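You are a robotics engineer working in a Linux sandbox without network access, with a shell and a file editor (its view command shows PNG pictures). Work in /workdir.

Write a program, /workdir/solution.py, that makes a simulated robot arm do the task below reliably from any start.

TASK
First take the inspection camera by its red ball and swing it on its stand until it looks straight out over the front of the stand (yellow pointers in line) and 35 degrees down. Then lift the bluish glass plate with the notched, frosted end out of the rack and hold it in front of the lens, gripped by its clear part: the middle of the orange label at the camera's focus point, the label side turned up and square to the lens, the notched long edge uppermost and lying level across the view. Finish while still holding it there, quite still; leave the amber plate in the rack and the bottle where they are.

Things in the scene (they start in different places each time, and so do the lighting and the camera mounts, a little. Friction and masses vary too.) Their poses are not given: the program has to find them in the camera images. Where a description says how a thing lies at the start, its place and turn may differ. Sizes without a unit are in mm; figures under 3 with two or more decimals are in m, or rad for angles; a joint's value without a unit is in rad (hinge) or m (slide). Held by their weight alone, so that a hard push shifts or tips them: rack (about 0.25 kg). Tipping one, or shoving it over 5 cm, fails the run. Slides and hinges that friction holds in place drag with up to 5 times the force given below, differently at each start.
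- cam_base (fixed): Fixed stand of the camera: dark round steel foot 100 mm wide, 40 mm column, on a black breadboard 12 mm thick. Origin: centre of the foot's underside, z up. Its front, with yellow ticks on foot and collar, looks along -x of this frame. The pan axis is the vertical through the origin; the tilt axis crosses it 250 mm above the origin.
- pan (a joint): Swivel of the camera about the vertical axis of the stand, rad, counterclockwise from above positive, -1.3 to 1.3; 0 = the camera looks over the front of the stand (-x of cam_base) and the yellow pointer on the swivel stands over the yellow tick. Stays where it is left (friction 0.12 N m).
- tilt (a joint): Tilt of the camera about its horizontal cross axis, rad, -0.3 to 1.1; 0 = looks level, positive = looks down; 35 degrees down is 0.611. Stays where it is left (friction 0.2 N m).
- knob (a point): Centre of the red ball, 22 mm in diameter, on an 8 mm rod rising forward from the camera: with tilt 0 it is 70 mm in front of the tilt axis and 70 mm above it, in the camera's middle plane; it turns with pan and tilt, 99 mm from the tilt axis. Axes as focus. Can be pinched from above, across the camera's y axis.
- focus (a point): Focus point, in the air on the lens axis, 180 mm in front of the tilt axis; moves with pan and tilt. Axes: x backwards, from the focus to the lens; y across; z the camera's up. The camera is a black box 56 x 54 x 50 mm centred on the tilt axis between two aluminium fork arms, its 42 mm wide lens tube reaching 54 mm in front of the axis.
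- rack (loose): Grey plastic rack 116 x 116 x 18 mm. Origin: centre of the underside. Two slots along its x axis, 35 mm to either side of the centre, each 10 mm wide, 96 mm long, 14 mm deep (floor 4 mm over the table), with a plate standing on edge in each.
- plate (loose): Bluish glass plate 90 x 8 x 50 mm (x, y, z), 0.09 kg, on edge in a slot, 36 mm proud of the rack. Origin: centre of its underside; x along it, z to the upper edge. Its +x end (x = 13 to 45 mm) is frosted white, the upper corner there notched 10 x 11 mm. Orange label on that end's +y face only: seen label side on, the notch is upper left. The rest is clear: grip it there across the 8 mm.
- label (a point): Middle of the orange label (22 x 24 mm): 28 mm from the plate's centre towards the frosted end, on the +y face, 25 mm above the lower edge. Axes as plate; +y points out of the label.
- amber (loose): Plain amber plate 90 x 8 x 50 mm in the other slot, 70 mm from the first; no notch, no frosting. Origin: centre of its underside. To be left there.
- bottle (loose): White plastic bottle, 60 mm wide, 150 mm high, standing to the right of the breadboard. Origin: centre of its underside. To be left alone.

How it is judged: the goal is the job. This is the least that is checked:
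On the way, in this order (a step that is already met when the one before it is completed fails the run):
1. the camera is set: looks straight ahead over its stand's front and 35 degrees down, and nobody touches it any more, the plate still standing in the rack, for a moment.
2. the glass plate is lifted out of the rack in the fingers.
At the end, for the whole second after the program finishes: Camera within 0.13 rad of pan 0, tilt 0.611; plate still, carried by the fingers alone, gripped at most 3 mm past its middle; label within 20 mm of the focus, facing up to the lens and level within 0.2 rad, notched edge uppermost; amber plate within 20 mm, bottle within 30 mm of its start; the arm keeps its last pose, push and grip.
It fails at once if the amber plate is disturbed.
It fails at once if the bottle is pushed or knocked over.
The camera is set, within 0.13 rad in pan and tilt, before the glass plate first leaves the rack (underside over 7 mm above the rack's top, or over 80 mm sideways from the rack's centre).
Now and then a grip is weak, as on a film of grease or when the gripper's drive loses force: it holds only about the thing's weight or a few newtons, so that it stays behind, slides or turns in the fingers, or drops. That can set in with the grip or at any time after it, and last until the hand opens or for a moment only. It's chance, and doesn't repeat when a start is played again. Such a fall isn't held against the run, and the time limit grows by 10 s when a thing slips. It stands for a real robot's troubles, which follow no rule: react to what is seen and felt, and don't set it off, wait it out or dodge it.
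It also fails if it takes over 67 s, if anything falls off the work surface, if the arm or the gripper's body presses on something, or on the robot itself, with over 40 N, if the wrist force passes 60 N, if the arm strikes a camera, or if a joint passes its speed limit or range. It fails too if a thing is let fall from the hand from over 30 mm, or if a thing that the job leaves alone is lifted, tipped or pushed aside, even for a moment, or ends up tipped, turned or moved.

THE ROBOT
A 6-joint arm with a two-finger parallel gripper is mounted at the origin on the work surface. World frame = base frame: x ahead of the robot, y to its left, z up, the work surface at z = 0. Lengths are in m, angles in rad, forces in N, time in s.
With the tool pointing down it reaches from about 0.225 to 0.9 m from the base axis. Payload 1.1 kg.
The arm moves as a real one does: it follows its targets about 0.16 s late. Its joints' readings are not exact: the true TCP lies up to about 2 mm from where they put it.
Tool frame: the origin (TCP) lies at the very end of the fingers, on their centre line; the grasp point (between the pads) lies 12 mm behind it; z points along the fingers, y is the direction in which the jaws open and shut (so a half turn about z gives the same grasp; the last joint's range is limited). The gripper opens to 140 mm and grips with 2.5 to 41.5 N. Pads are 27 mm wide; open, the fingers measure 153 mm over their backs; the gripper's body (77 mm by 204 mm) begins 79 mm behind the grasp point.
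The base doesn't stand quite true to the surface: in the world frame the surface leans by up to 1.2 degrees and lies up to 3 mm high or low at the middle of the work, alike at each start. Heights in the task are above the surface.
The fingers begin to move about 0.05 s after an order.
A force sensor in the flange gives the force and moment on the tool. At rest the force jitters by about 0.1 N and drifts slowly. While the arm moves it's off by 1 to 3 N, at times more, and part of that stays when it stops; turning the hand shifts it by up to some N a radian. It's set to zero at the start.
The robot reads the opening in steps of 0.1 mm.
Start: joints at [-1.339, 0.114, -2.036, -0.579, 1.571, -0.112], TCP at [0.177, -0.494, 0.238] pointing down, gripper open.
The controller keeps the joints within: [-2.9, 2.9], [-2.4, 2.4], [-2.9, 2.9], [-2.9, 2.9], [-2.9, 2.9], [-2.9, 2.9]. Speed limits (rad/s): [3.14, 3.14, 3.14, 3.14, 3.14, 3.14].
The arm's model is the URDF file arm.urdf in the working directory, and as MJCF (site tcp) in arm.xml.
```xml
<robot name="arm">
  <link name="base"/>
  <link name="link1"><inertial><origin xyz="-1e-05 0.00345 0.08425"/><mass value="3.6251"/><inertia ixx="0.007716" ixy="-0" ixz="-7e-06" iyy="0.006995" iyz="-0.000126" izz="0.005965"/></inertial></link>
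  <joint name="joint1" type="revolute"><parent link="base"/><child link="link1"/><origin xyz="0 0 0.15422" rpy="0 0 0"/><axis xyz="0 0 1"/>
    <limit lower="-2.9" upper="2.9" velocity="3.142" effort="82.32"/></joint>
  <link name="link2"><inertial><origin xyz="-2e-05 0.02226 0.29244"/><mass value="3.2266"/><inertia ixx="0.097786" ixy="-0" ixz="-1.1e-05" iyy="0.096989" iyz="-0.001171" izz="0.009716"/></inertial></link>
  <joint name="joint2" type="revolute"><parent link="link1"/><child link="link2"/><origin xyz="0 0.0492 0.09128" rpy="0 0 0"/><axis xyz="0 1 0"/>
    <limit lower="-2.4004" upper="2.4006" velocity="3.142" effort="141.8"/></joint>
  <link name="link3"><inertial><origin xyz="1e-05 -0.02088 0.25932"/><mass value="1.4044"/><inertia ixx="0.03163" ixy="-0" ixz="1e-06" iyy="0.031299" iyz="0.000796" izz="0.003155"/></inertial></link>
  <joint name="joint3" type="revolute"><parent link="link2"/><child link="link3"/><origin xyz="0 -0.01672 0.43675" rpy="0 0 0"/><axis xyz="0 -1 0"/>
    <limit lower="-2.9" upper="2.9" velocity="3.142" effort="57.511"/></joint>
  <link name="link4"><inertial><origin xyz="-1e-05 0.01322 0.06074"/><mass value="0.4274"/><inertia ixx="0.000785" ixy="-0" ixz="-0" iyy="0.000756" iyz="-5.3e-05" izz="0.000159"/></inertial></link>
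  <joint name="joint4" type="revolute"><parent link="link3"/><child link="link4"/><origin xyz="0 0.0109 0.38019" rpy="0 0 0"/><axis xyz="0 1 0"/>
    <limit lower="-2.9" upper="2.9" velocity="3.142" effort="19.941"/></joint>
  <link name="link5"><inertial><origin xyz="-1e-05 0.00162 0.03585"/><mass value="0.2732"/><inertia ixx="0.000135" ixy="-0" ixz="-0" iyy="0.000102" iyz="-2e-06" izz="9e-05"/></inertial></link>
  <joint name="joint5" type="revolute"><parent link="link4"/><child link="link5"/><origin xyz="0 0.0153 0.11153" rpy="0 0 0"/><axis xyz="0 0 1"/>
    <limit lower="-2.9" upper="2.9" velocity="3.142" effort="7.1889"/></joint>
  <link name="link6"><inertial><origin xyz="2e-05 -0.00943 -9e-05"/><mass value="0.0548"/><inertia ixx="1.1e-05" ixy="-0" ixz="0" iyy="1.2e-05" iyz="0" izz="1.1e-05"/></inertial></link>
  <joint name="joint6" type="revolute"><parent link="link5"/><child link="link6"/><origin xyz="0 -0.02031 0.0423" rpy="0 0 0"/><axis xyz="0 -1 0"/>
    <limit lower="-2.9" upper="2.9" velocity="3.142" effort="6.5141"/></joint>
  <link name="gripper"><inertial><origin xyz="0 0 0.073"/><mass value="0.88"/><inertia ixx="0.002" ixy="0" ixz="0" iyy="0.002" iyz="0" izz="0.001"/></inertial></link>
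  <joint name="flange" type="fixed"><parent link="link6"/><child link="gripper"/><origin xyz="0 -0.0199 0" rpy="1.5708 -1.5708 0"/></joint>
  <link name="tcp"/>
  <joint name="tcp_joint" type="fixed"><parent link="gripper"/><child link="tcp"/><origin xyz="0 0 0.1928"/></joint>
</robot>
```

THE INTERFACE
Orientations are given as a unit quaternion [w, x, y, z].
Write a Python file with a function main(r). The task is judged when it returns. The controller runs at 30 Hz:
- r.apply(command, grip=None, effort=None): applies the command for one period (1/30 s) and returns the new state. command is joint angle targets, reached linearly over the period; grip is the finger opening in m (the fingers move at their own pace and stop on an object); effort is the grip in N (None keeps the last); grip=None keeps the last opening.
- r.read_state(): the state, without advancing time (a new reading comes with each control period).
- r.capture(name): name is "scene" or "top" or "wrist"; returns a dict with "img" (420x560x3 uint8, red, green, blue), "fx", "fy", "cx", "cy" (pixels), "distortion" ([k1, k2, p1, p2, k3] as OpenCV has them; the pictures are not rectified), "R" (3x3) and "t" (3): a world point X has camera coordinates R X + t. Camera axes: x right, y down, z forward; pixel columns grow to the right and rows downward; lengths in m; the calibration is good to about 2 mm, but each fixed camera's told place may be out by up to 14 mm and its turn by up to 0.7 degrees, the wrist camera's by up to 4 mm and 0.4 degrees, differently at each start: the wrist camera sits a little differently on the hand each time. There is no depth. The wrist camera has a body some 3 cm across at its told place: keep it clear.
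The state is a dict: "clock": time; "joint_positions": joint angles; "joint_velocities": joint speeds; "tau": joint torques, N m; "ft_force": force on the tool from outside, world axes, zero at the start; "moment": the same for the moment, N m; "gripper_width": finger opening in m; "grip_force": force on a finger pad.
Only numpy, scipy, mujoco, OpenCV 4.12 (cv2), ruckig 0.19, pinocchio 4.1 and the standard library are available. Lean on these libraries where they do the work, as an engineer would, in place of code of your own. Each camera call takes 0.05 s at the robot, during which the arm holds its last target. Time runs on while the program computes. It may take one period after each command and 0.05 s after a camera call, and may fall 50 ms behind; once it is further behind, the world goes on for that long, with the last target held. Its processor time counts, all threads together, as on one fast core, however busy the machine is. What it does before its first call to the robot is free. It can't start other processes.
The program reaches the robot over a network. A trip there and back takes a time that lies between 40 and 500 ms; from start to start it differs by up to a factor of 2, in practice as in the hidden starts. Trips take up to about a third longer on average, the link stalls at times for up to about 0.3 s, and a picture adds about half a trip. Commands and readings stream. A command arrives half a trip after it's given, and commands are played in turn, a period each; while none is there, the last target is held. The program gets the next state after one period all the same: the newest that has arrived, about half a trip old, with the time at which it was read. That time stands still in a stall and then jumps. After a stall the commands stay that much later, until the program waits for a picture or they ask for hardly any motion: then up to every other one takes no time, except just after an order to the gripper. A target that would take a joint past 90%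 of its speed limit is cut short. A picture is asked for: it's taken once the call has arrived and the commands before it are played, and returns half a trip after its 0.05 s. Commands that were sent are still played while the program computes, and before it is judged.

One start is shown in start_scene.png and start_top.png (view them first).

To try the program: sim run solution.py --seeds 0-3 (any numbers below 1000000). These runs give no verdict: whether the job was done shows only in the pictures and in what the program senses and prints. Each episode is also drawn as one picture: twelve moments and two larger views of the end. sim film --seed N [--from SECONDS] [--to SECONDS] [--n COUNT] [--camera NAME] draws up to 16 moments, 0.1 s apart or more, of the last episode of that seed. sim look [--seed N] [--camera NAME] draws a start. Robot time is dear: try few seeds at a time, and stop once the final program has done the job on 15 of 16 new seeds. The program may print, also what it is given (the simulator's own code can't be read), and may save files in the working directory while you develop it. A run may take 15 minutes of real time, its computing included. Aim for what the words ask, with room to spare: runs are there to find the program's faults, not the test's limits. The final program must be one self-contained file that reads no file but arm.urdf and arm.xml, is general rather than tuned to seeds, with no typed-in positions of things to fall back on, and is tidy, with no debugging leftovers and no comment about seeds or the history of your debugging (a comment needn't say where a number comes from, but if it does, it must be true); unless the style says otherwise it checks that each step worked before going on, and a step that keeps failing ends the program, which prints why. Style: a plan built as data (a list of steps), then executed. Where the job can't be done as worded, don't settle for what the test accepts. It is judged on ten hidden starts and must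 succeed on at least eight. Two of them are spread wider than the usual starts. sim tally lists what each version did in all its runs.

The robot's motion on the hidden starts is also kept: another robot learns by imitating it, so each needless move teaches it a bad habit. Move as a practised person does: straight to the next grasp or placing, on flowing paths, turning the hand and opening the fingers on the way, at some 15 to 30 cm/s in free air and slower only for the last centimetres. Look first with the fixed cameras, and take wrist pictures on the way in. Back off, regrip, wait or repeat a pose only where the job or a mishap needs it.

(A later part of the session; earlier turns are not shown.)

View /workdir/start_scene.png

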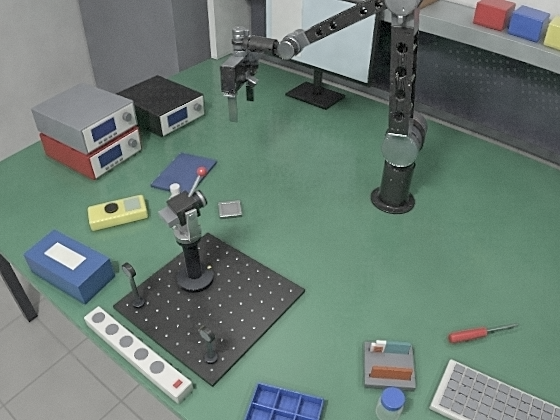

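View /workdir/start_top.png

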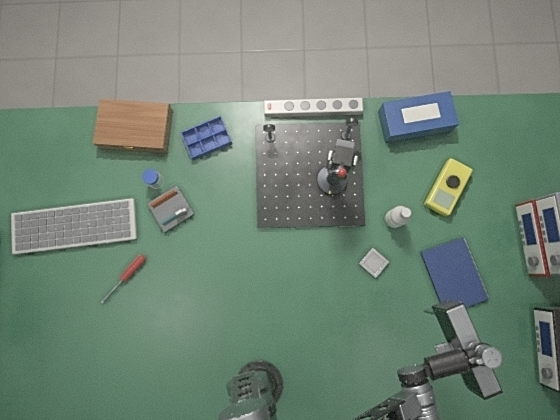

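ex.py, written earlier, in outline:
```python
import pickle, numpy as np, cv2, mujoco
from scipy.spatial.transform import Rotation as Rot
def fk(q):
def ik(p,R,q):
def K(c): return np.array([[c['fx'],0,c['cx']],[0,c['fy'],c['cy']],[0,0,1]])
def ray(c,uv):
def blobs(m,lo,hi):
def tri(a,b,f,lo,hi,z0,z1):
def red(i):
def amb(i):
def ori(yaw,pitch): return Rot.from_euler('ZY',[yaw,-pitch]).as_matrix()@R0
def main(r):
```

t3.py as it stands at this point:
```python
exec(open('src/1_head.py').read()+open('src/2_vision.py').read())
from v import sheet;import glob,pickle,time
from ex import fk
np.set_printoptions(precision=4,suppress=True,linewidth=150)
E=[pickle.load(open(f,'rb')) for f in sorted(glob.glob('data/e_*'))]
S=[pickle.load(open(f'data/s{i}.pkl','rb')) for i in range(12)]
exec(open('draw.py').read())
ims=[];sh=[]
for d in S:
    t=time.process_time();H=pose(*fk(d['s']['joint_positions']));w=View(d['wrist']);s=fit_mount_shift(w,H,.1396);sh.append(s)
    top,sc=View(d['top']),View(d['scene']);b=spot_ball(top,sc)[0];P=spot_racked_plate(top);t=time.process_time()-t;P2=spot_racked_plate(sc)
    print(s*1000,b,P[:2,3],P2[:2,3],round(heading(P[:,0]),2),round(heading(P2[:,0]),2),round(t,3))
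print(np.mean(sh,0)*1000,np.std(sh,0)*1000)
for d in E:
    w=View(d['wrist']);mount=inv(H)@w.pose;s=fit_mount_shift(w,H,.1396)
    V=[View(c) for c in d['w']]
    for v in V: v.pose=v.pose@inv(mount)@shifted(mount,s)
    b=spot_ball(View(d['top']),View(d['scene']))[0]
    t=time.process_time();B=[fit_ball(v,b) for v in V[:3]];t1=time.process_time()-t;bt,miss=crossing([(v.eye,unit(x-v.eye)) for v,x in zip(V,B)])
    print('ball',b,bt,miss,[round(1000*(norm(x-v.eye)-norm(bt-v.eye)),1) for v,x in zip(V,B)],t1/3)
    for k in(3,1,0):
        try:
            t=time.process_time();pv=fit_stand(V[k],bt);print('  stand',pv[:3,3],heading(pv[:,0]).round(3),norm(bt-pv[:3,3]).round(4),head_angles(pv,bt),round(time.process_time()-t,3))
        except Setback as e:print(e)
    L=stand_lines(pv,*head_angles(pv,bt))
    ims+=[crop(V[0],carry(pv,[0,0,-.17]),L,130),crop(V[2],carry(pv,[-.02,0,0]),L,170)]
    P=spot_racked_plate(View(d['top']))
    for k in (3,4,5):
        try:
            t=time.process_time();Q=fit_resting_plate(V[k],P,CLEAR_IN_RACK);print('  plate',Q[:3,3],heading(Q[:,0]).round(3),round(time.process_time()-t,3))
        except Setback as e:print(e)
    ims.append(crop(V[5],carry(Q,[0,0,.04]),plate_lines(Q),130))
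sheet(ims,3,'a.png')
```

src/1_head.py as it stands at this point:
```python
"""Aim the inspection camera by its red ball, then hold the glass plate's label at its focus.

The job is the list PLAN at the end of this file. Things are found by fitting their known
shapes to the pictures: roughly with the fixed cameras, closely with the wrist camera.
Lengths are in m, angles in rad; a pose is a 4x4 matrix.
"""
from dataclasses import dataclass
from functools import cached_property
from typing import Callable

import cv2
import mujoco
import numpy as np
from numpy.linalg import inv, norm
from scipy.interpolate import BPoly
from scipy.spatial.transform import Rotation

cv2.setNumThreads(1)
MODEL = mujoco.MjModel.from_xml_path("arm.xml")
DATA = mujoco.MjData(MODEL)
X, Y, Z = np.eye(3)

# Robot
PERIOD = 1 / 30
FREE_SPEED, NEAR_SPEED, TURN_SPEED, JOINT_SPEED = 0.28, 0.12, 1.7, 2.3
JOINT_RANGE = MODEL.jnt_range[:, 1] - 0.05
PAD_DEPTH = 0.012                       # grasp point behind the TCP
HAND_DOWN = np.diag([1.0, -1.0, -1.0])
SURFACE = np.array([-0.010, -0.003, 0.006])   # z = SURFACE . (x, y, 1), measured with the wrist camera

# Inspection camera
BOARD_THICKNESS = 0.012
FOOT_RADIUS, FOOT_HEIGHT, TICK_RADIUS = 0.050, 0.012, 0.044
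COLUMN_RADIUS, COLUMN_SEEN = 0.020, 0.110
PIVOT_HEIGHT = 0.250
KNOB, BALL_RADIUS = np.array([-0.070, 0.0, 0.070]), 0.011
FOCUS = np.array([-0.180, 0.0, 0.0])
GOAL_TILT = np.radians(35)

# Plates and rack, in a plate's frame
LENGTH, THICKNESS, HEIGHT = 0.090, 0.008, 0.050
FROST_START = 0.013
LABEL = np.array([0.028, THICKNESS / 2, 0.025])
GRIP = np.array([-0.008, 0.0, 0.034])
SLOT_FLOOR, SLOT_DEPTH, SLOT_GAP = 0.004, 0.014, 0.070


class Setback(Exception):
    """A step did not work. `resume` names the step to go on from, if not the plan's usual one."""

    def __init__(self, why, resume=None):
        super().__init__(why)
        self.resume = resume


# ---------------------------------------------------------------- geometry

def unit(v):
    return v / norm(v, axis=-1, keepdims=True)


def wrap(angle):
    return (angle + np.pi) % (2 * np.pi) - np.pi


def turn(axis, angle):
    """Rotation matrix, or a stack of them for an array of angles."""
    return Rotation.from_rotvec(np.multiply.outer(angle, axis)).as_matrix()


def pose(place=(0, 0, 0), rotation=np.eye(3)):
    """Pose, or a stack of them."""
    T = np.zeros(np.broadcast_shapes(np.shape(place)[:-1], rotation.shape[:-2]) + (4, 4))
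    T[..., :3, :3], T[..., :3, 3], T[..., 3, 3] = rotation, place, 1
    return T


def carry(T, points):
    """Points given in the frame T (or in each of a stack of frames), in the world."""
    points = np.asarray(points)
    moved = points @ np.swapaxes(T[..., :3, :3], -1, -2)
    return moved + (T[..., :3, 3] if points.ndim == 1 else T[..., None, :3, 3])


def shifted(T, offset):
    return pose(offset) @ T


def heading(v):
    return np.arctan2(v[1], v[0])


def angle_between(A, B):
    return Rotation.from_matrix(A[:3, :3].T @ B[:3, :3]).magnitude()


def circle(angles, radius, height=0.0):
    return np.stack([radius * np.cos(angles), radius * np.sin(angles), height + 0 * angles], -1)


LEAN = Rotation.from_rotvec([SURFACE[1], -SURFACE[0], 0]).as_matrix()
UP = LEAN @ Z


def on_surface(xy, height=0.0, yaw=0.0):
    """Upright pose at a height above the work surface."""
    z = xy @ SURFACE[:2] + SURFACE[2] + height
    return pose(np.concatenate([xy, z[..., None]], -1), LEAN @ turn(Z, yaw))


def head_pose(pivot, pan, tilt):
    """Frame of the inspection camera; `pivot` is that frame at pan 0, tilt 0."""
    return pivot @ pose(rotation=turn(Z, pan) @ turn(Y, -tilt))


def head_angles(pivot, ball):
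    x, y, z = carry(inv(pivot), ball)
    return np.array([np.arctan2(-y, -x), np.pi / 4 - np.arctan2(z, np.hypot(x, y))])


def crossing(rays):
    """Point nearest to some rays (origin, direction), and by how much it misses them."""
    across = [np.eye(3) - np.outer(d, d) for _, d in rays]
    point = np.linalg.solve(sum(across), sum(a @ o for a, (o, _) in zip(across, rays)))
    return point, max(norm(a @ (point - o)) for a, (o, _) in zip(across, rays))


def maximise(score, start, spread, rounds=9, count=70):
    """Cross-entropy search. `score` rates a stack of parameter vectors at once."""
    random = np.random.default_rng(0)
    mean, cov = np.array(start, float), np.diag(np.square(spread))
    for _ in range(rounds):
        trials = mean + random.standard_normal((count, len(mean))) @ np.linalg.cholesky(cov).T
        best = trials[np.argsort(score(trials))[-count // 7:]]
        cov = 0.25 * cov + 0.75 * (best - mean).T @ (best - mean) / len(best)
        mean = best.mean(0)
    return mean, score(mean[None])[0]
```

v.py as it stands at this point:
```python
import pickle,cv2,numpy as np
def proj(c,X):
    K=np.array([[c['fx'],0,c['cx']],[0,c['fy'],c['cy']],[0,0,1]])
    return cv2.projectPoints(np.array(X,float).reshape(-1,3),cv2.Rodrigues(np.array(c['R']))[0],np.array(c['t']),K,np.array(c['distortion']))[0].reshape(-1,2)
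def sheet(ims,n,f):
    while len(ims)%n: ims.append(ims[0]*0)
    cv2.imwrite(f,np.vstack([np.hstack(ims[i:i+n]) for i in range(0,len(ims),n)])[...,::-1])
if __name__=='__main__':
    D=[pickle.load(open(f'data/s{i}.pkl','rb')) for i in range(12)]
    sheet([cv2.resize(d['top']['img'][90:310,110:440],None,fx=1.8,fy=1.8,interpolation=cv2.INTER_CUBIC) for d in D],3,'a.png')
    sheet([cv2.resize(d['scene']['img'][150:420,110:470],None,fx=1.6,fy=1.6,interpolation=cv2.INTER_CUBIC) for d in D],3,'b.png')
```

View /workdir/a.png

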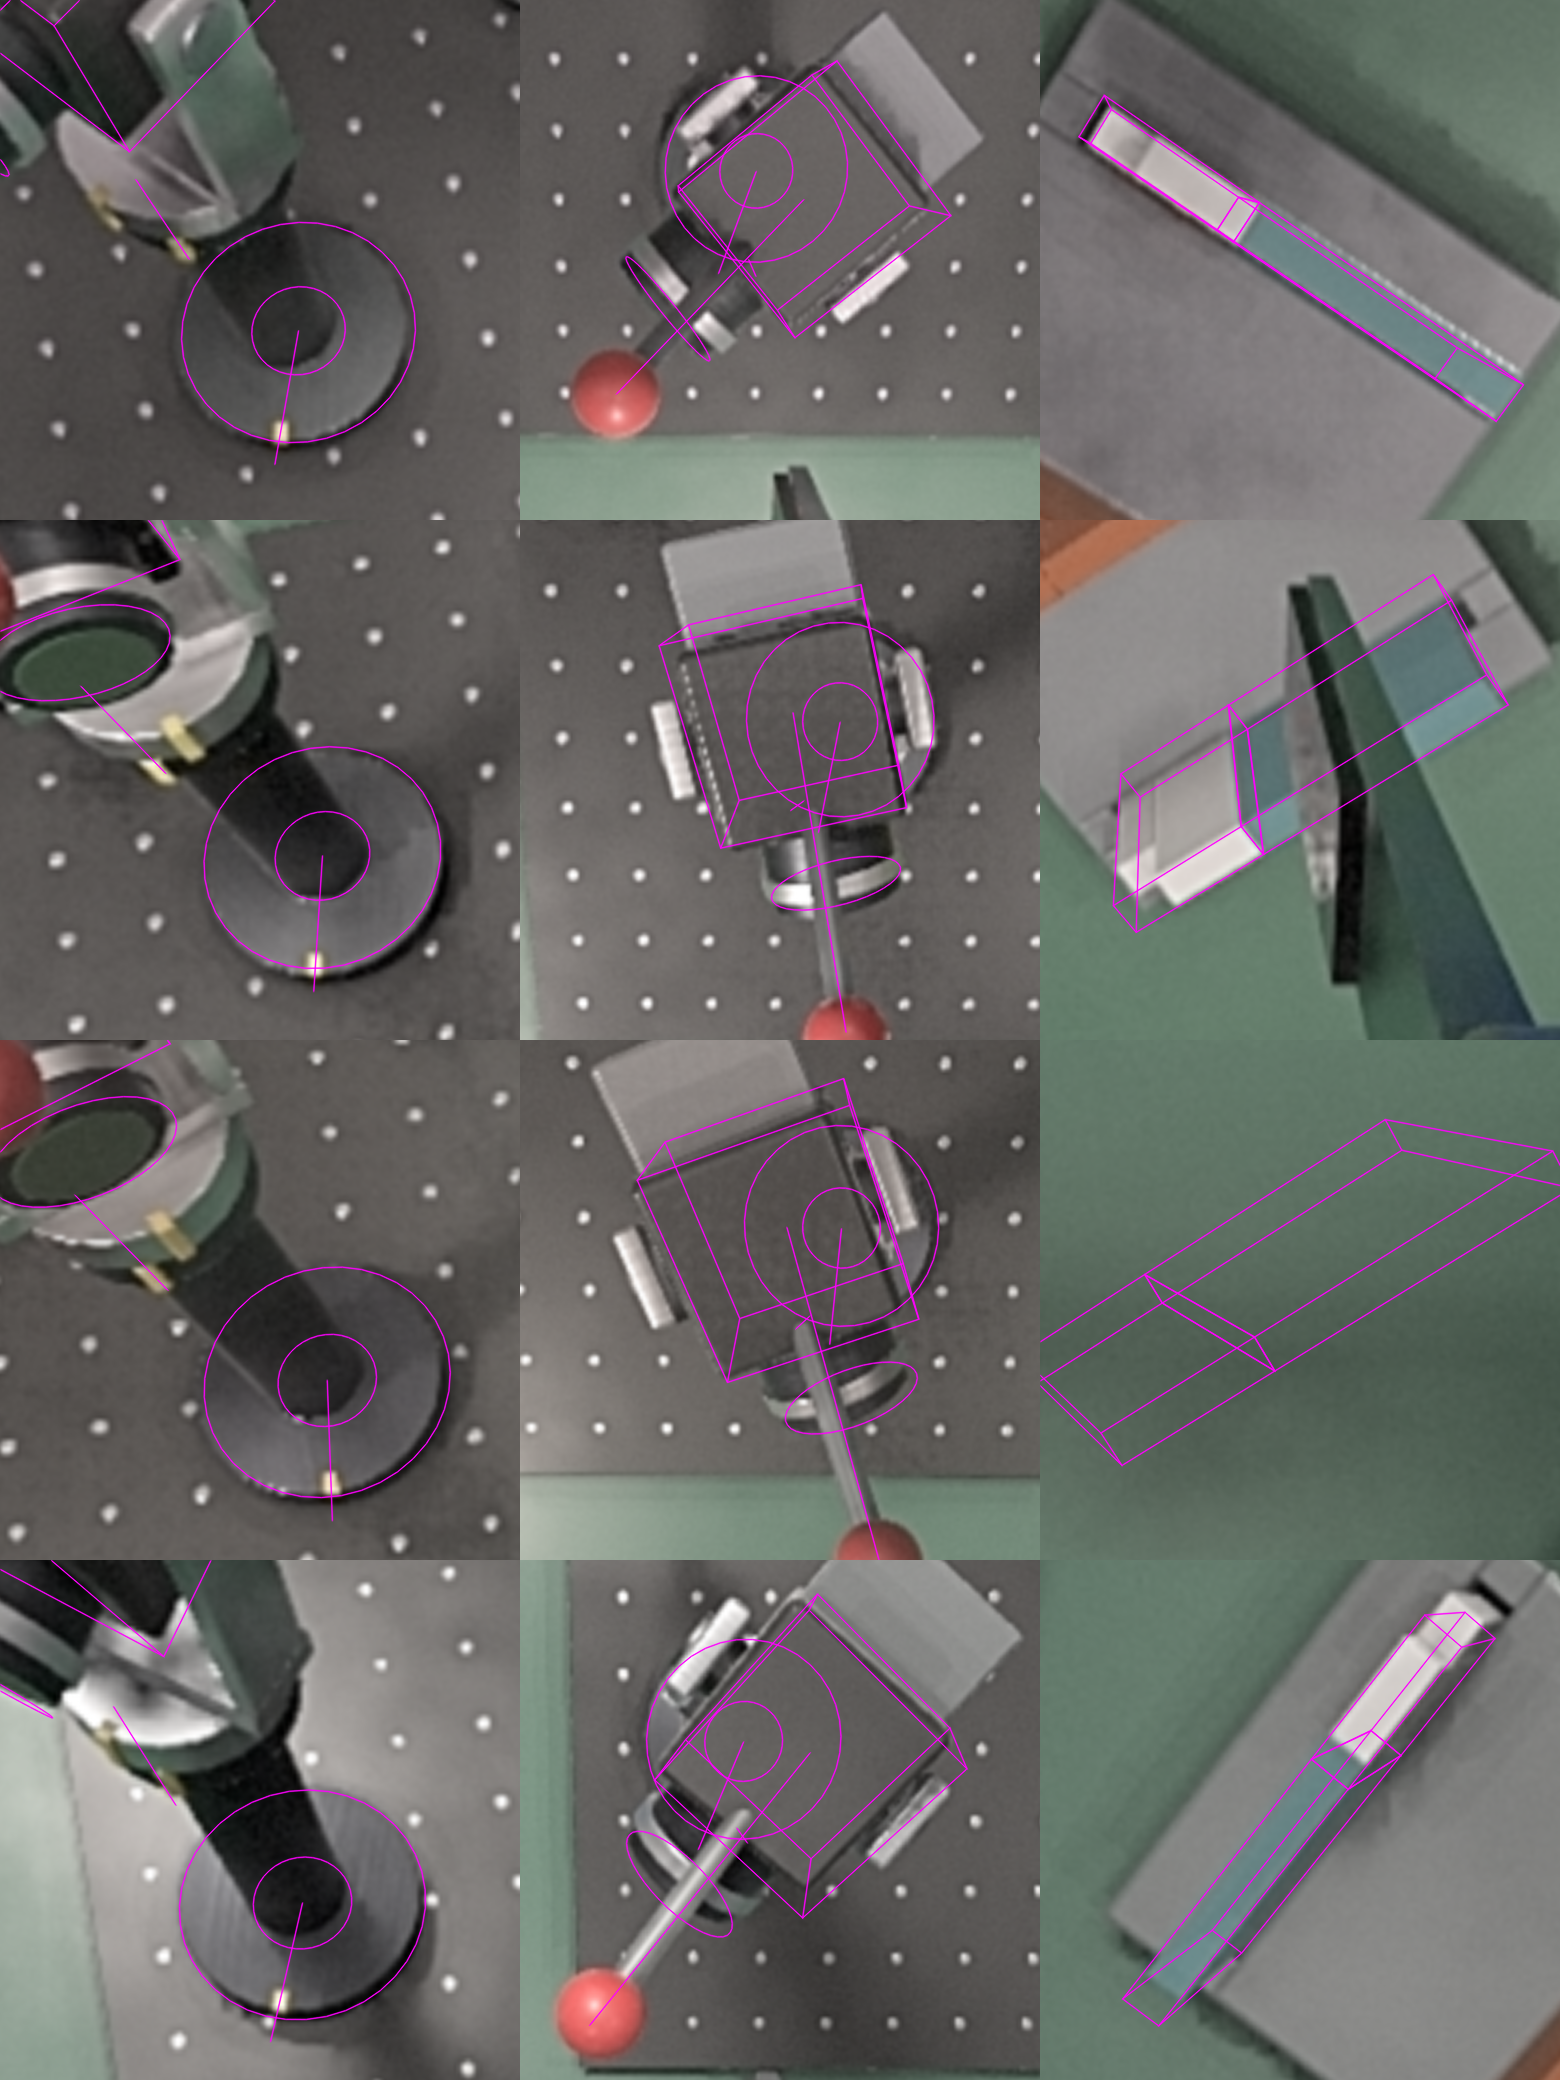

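```bash
cd /workdir; cat > t4.py <<'E'
exec(open('src/1_head.py').read()+open('src/2_vision.py').read())
from v import sheet;import glob,pickle,time
from ex import fk
np.set_printoptions(precision=4,suppress=True,linewidth=150)
E=[pickle.load(open(f,'rb')) for f in sorted(glob.glob('data/e_*'))]
exec(open('draw.py').read())
ims=[]
for d in E:
    b=spot_ball(View(d['top']),View(d['scene']))[0];v=View(d['w'][0]);pv=fit_stand(v,b);c=carry(pv,-.25*Z)
    g=np.stack(np.meshgrid(*[np.linspace(-.012,.012,49)]*2),-1).reshape(-1,2)
    s=stand_score(v,on_surface(c[:2]+g,.012)[:,:3,3],1.0);print(g[s.argmax()],s.max(),s[len(s)//2])
    ims.append(cv2.resize(np.repeat(np.clip(s*400,0,255).astype(np.uint8).reshape(49,49,1),3,2),(450,450),interpolation=0))
    ims.append(crop(v,c,stand_lines(pv,0,0)[:3],90,450))
    H=pose(*fk(d['log'][0][1]['joint_positions']));w=View(d['wrist']);s=fit_mount_shift(w,H,.1396)
    for side in(-1,1):
        inner,outer=side*.0698,side*.0763
        o=np.array([[0.0145, outer, -0.035], [0.0145, outer, 0], [0.0135, inner, 0],[-0.0135, inner, 0], [-0.0135, inner, -0.035]])
        ims.append(crop(w,carry(H,[0,inner,-.005]),[carry(H,o-s)],70,450))
sheet(ims,4,'a.png')
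E
python t4.py
```

View /workdir/a.png

```text
[0.002  0.0025] 0.36298817 0.27279544
[0. 0.] 0.569695 0.569695
[0. 0.] 0.49715182 0.49715182
[0.0055 0.0015] 0.79657465 0.67226946
```

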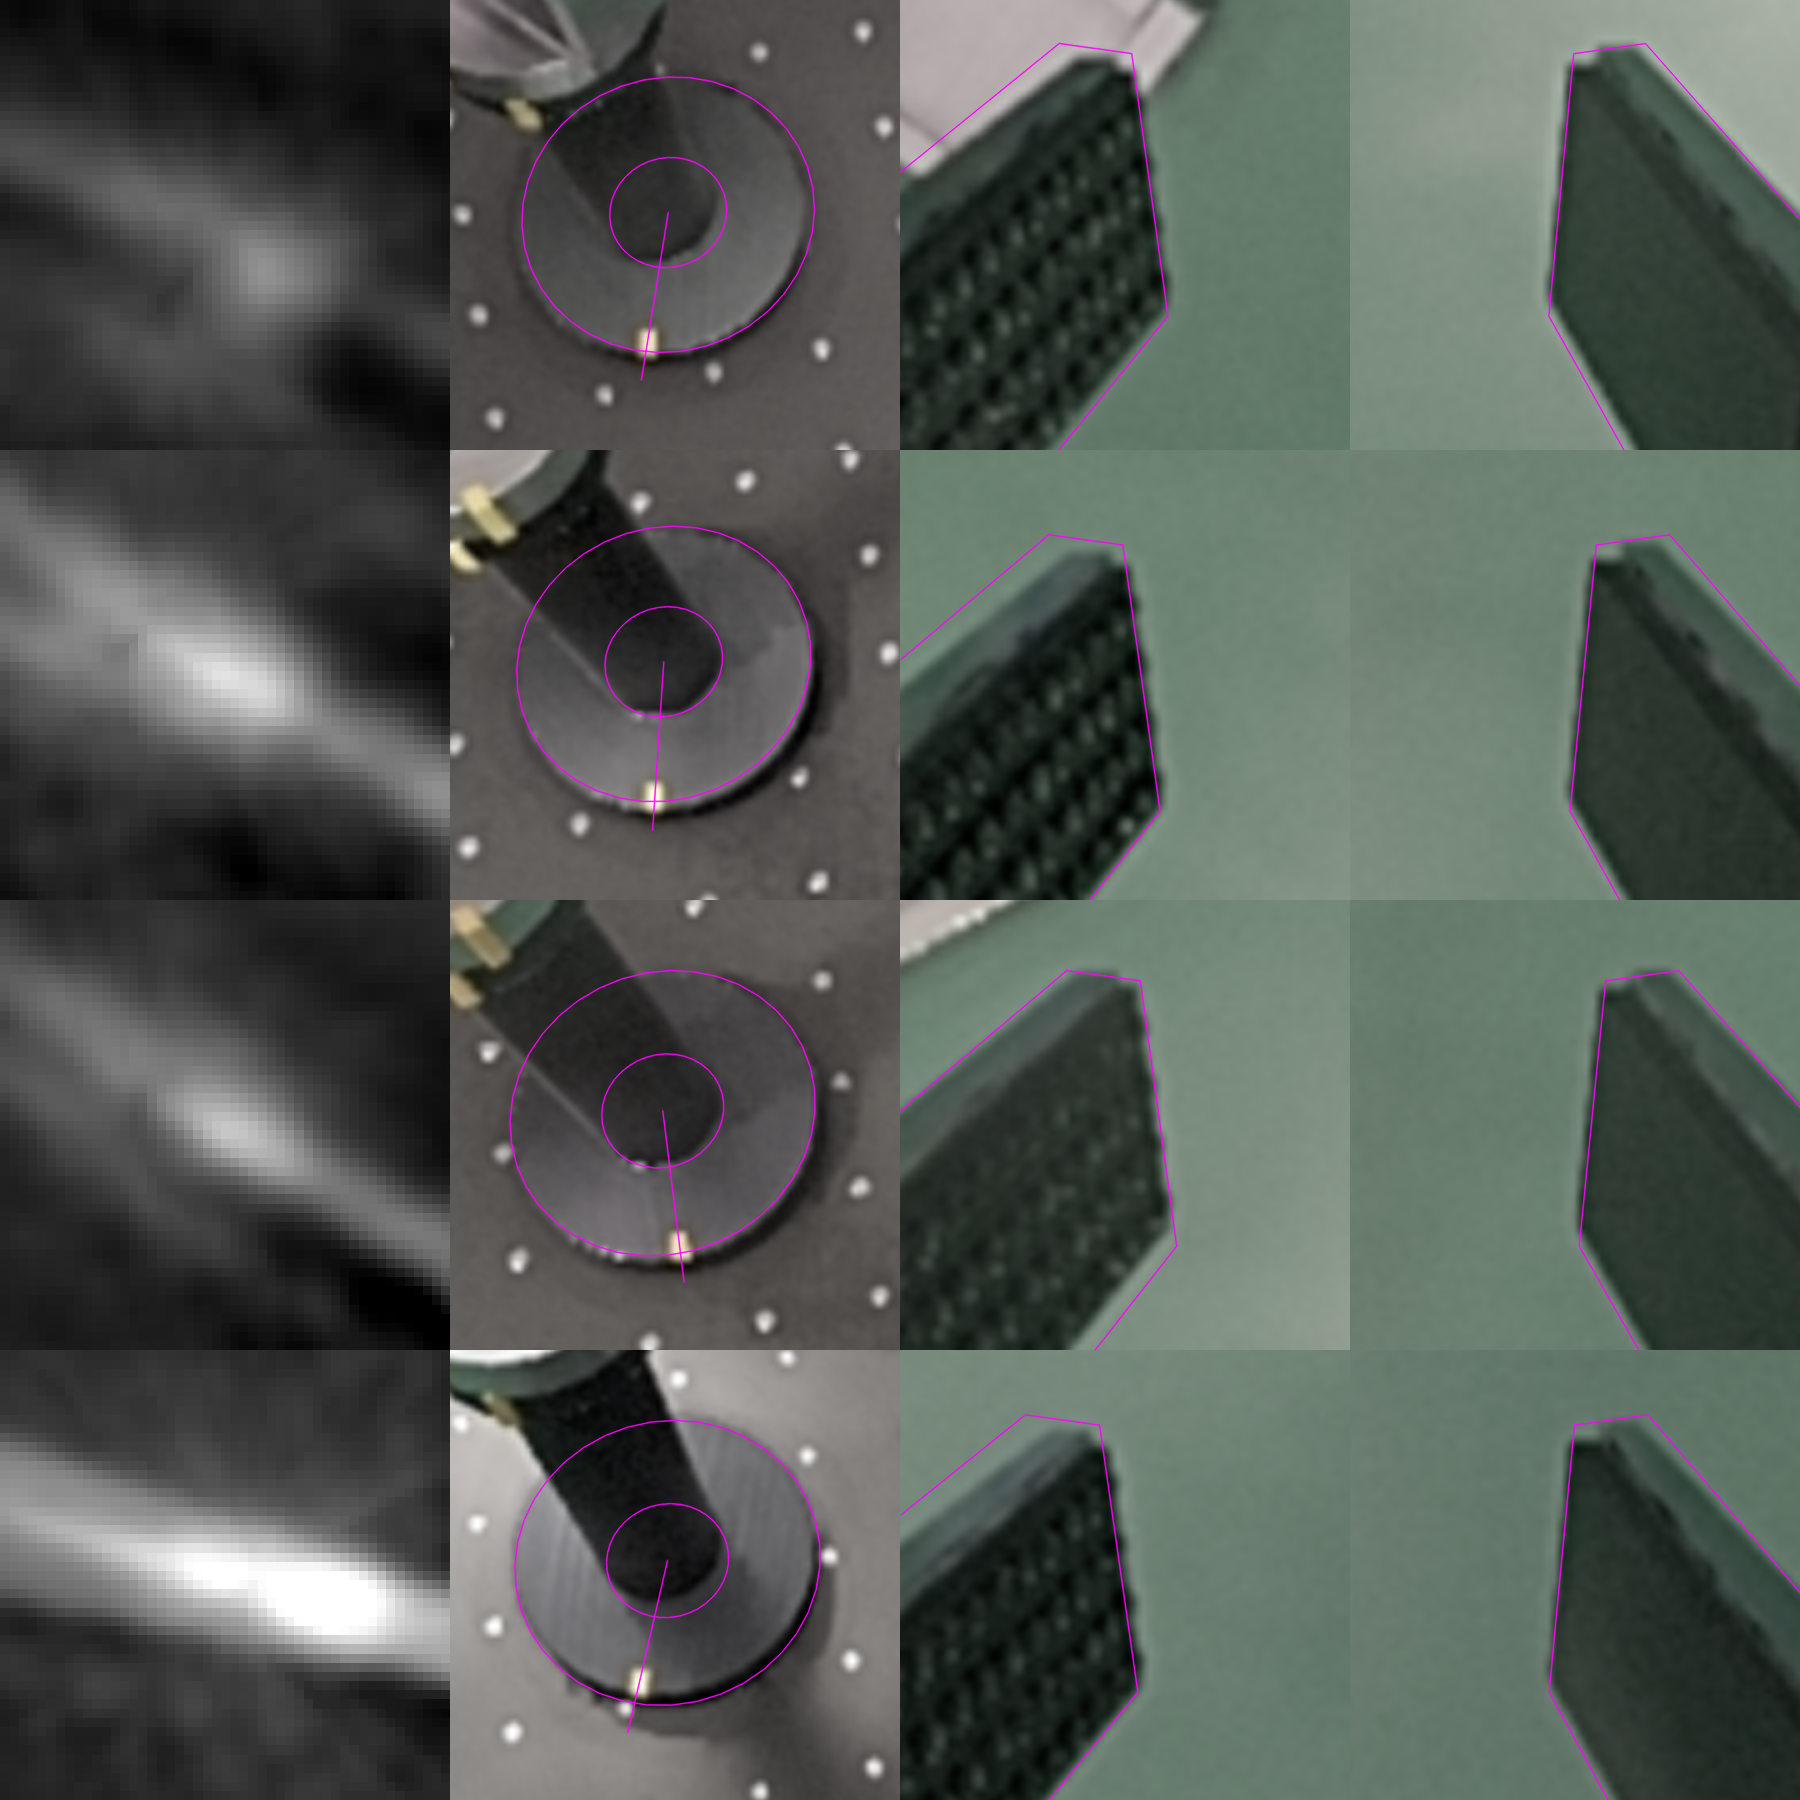

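```bash
cd /workdir; python - <<'E'
s=open('src/1_head.py').read()
s=s[:s.index('def maximise')]+'''def maximise(score, start, spread, rounds=9, count=120):
    """Cross-entropy search that keeps its best trials. `score` rates a stack of parameter vectors at once."""
    random = np.random.default_rng(0)
    best, cov = np.array([start], float), np.diag(np.square(spread))
    for _ in range(rounds):
        parents = best[random.integers(max(len(best) // 3, 1), size=count)]
        trials = np.vstack([best, parents + random.standard_normal(parents.shape) @ np.linalg.cholesky(cov).T])
        scores = score(trials)
        best = trials[np.argsort(-scores)[:count // 8]]
        cov = 0.3 * cov + 0.6 * np.cov(best.T)
    return best[0], scores.max()


'''
open('src/1_head.py','w').write(s)
E
cat > t5.py <<'E'
exec(open('src/1_head.py').read()+open('src/2_vision.py').read())
from v import sheet;import glob,pickle,time
from ex import fk
np.set_printoptions(precision=2,suppress=True,linewidth=150)
E=[pickle.load(open(f,'rb')) for f in sorted(glob.glob('data/e_*'))]
S=[pickle.load(open(f'data/s{i}.pkl','rb')) for i in range(12)]
H=pose(*fk(S[0]['s']['joint_positions']));mount=inv(H)@View(S[0]['wrist']).pose
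def fs(view,opening,P):
    hand=view.pose@inv(mount);tot=0;img=np.sqrt(view.rgb[...,1])
    for side in(-1,1):
        o=side*(opening/2+P[:,3]);i=side*(opening/2+P[:,4]);z=0*o
        O=np.array([[P[:,5],o,z-.035],[P[:,5],o,z],[P[:,6],i,z],[-P[:,6],i,z],[-P[:,6],i,z-.035]]).transpose(0,2,1)[::side]
        for a,b,n in zip(O,O[1:],np.array([14,2,12,12])[::side]):
            p=np.linspace(a,b,n+2,axis=1)[:,1:-1]-P[:,None,:3]
            tot=tot+np.tanh(edge_step(view,img,carry(hand,p),unit(b-a)[:,None]@hand[:3,:3].T)/4).sum(1)
    return tot/80
print('shift, outer, inner, xfinger, xpad')
for d in E:
    V=[(View(d['wrist']),.1396),(View(d['w'][0]),.1),(View(d['w'][2]),.06),(View(d['w'][3]),.06)]
    b,f=maximise(lambda P:sum(fs(v,o,P) for v,o in V)/4,[0,0,0,.0055,0,.0145,.013],[.002]*3+[.0005]*4,25,400);print(b*1000,f)
A=[]
for d in S:
    v=View(d['wrist']);A.append(maximise(lambda P:fs(v,.1396,np.c_[P,np.tile(b[3:],(len(P),1))]),[0,0,0],[.002]*3,14,300)[0]*1000)
print(np.array(A).T,np.mean(A,0))
for d in E:
    b=spot_ball(View(d['top']),View(d['scene']))[0];v=View(d['w'][0]);c=carry(fit_stand(v,b),-.25*Z)
    for k in(0,1,3):
        v=View(d['w'][k]);out=[]
        for FOOT_RADIUS in(.049,.05,.051,.052):
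          for COLUMN_RADIUS in(.019,.02,.021):
            xy,f=maximise(lambda p:stand_score(v,on_surface(p,.012)[:,:3,3],1),c[:2],[.005]*2);out.append((f,FOOT_RADIUS,COLUMN_RADIUS,xy*1000))
        m=max(out,key=lambda a:a[0]);xy=out[4][3]/1000
        T=[v.at_height(s,.024)[:2] for s in blobs(v.yellow>.05,4,120)];t=min(T,key=lambda t:norm(t-xy+[.045,0]))
        print(k,m,xy*1000,round(norm(t-xy),4),round(heading(xy-t),3))
    FOOT_RADIUS,COLUMN_RADIUS=.05,.02
E
python t5.py
```

```text
shift, outer, inner, xfinger, xpad
[-1.24 -0.21 -1.4   7.77  0.16 12.02 12.31] 0.593661
[ 1.95 -1.24  2.22  3.06  0.45 11.06 12.23] 0.58109516
[-1.   -1.79  1.97  7.7   0.3  11.96 12.81] 0.49327782
[-0.61  0.87  2.71  8.02  0.09 11.57 12.42] 0.4040898
[[ 1.32  0.73  1.96 -1.11 -1.49 -3.8  -0.82 -0.62  0.33 -1.07  1.5   2.26]
 [-1.18  2.62 -0.6  -0.12 -0.29 -0.98 -1.36  0.82  1.24 -1.76  2.46 -1.44]
 [ 3.05  2.61  1.29  3.47 -1.18 -0.32  4.73  2.79  2.53  2.49 -0.08  0.23]] [-0.07 -0.05  1.8 ]
0 (np.float32(0.44381273), 0.051, 0.019, array([ 659.78, -174.74])) [ 660.33 -175.18] 0.0515 -0.282
1 (np.float32(0.20122597), 0.051, 0.021, array([ 660.4 , -174.56])) [ 659.37 -174.76] 0.0526 -0.302
3 (np.float32(0.60510993), 0.052, 0.019, array([ 657.54, -175.82])) [ 658.31 -177.21] 0.0491 -0.204
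0 (np.float32(0.6555517), 0.051, 0.019, array([ 684.21, -180.51])) [ 684.54 -180.75] 0.0548 -0.199
1 (np.float32(0.51261663), 0.05, 0.019, array([ 681.96, -182.69])) [ 682.55 -182.32] 0.0531 -0.221
3 (np.float32(0.6545517), 0.052, 0.019, array([ 680.43, -188.45])) [ 680.56 -189.51] 0.0497 -0.291
0 (np.float32(0.61114055), 0.051, 0.019, array([ 640.38, -239.28])) [ 640.51 -239.36] 0.0536 -0.037
1 (np.float32(0.375274), 0.05, 0.019, array([ 638.35, -240.12])) [ 639.18 -240.09] 0.0516 -0.015
3 (np.float32(0.29620385), 0.052, 0.019, array([ 637.69, -245.79])) [ 638.6  -241.57] 0.048 -0.061
0 (np.float32(0.8043829), 0.05, 0.019, array([686.55, -88.86])) [687.21 -88.78] 0.0526 -0.278
1 (np.float32(0.5594244), 0.049, 0.02, array([684.46, -89.6 ])) [686.04 -90.04] 0.0516 -0.324
3 (np.float32(0.68864524), 0.051, 0.019, array([686.07, -95.33])) [686.25 -97.09] 0.0508 -0.386
```

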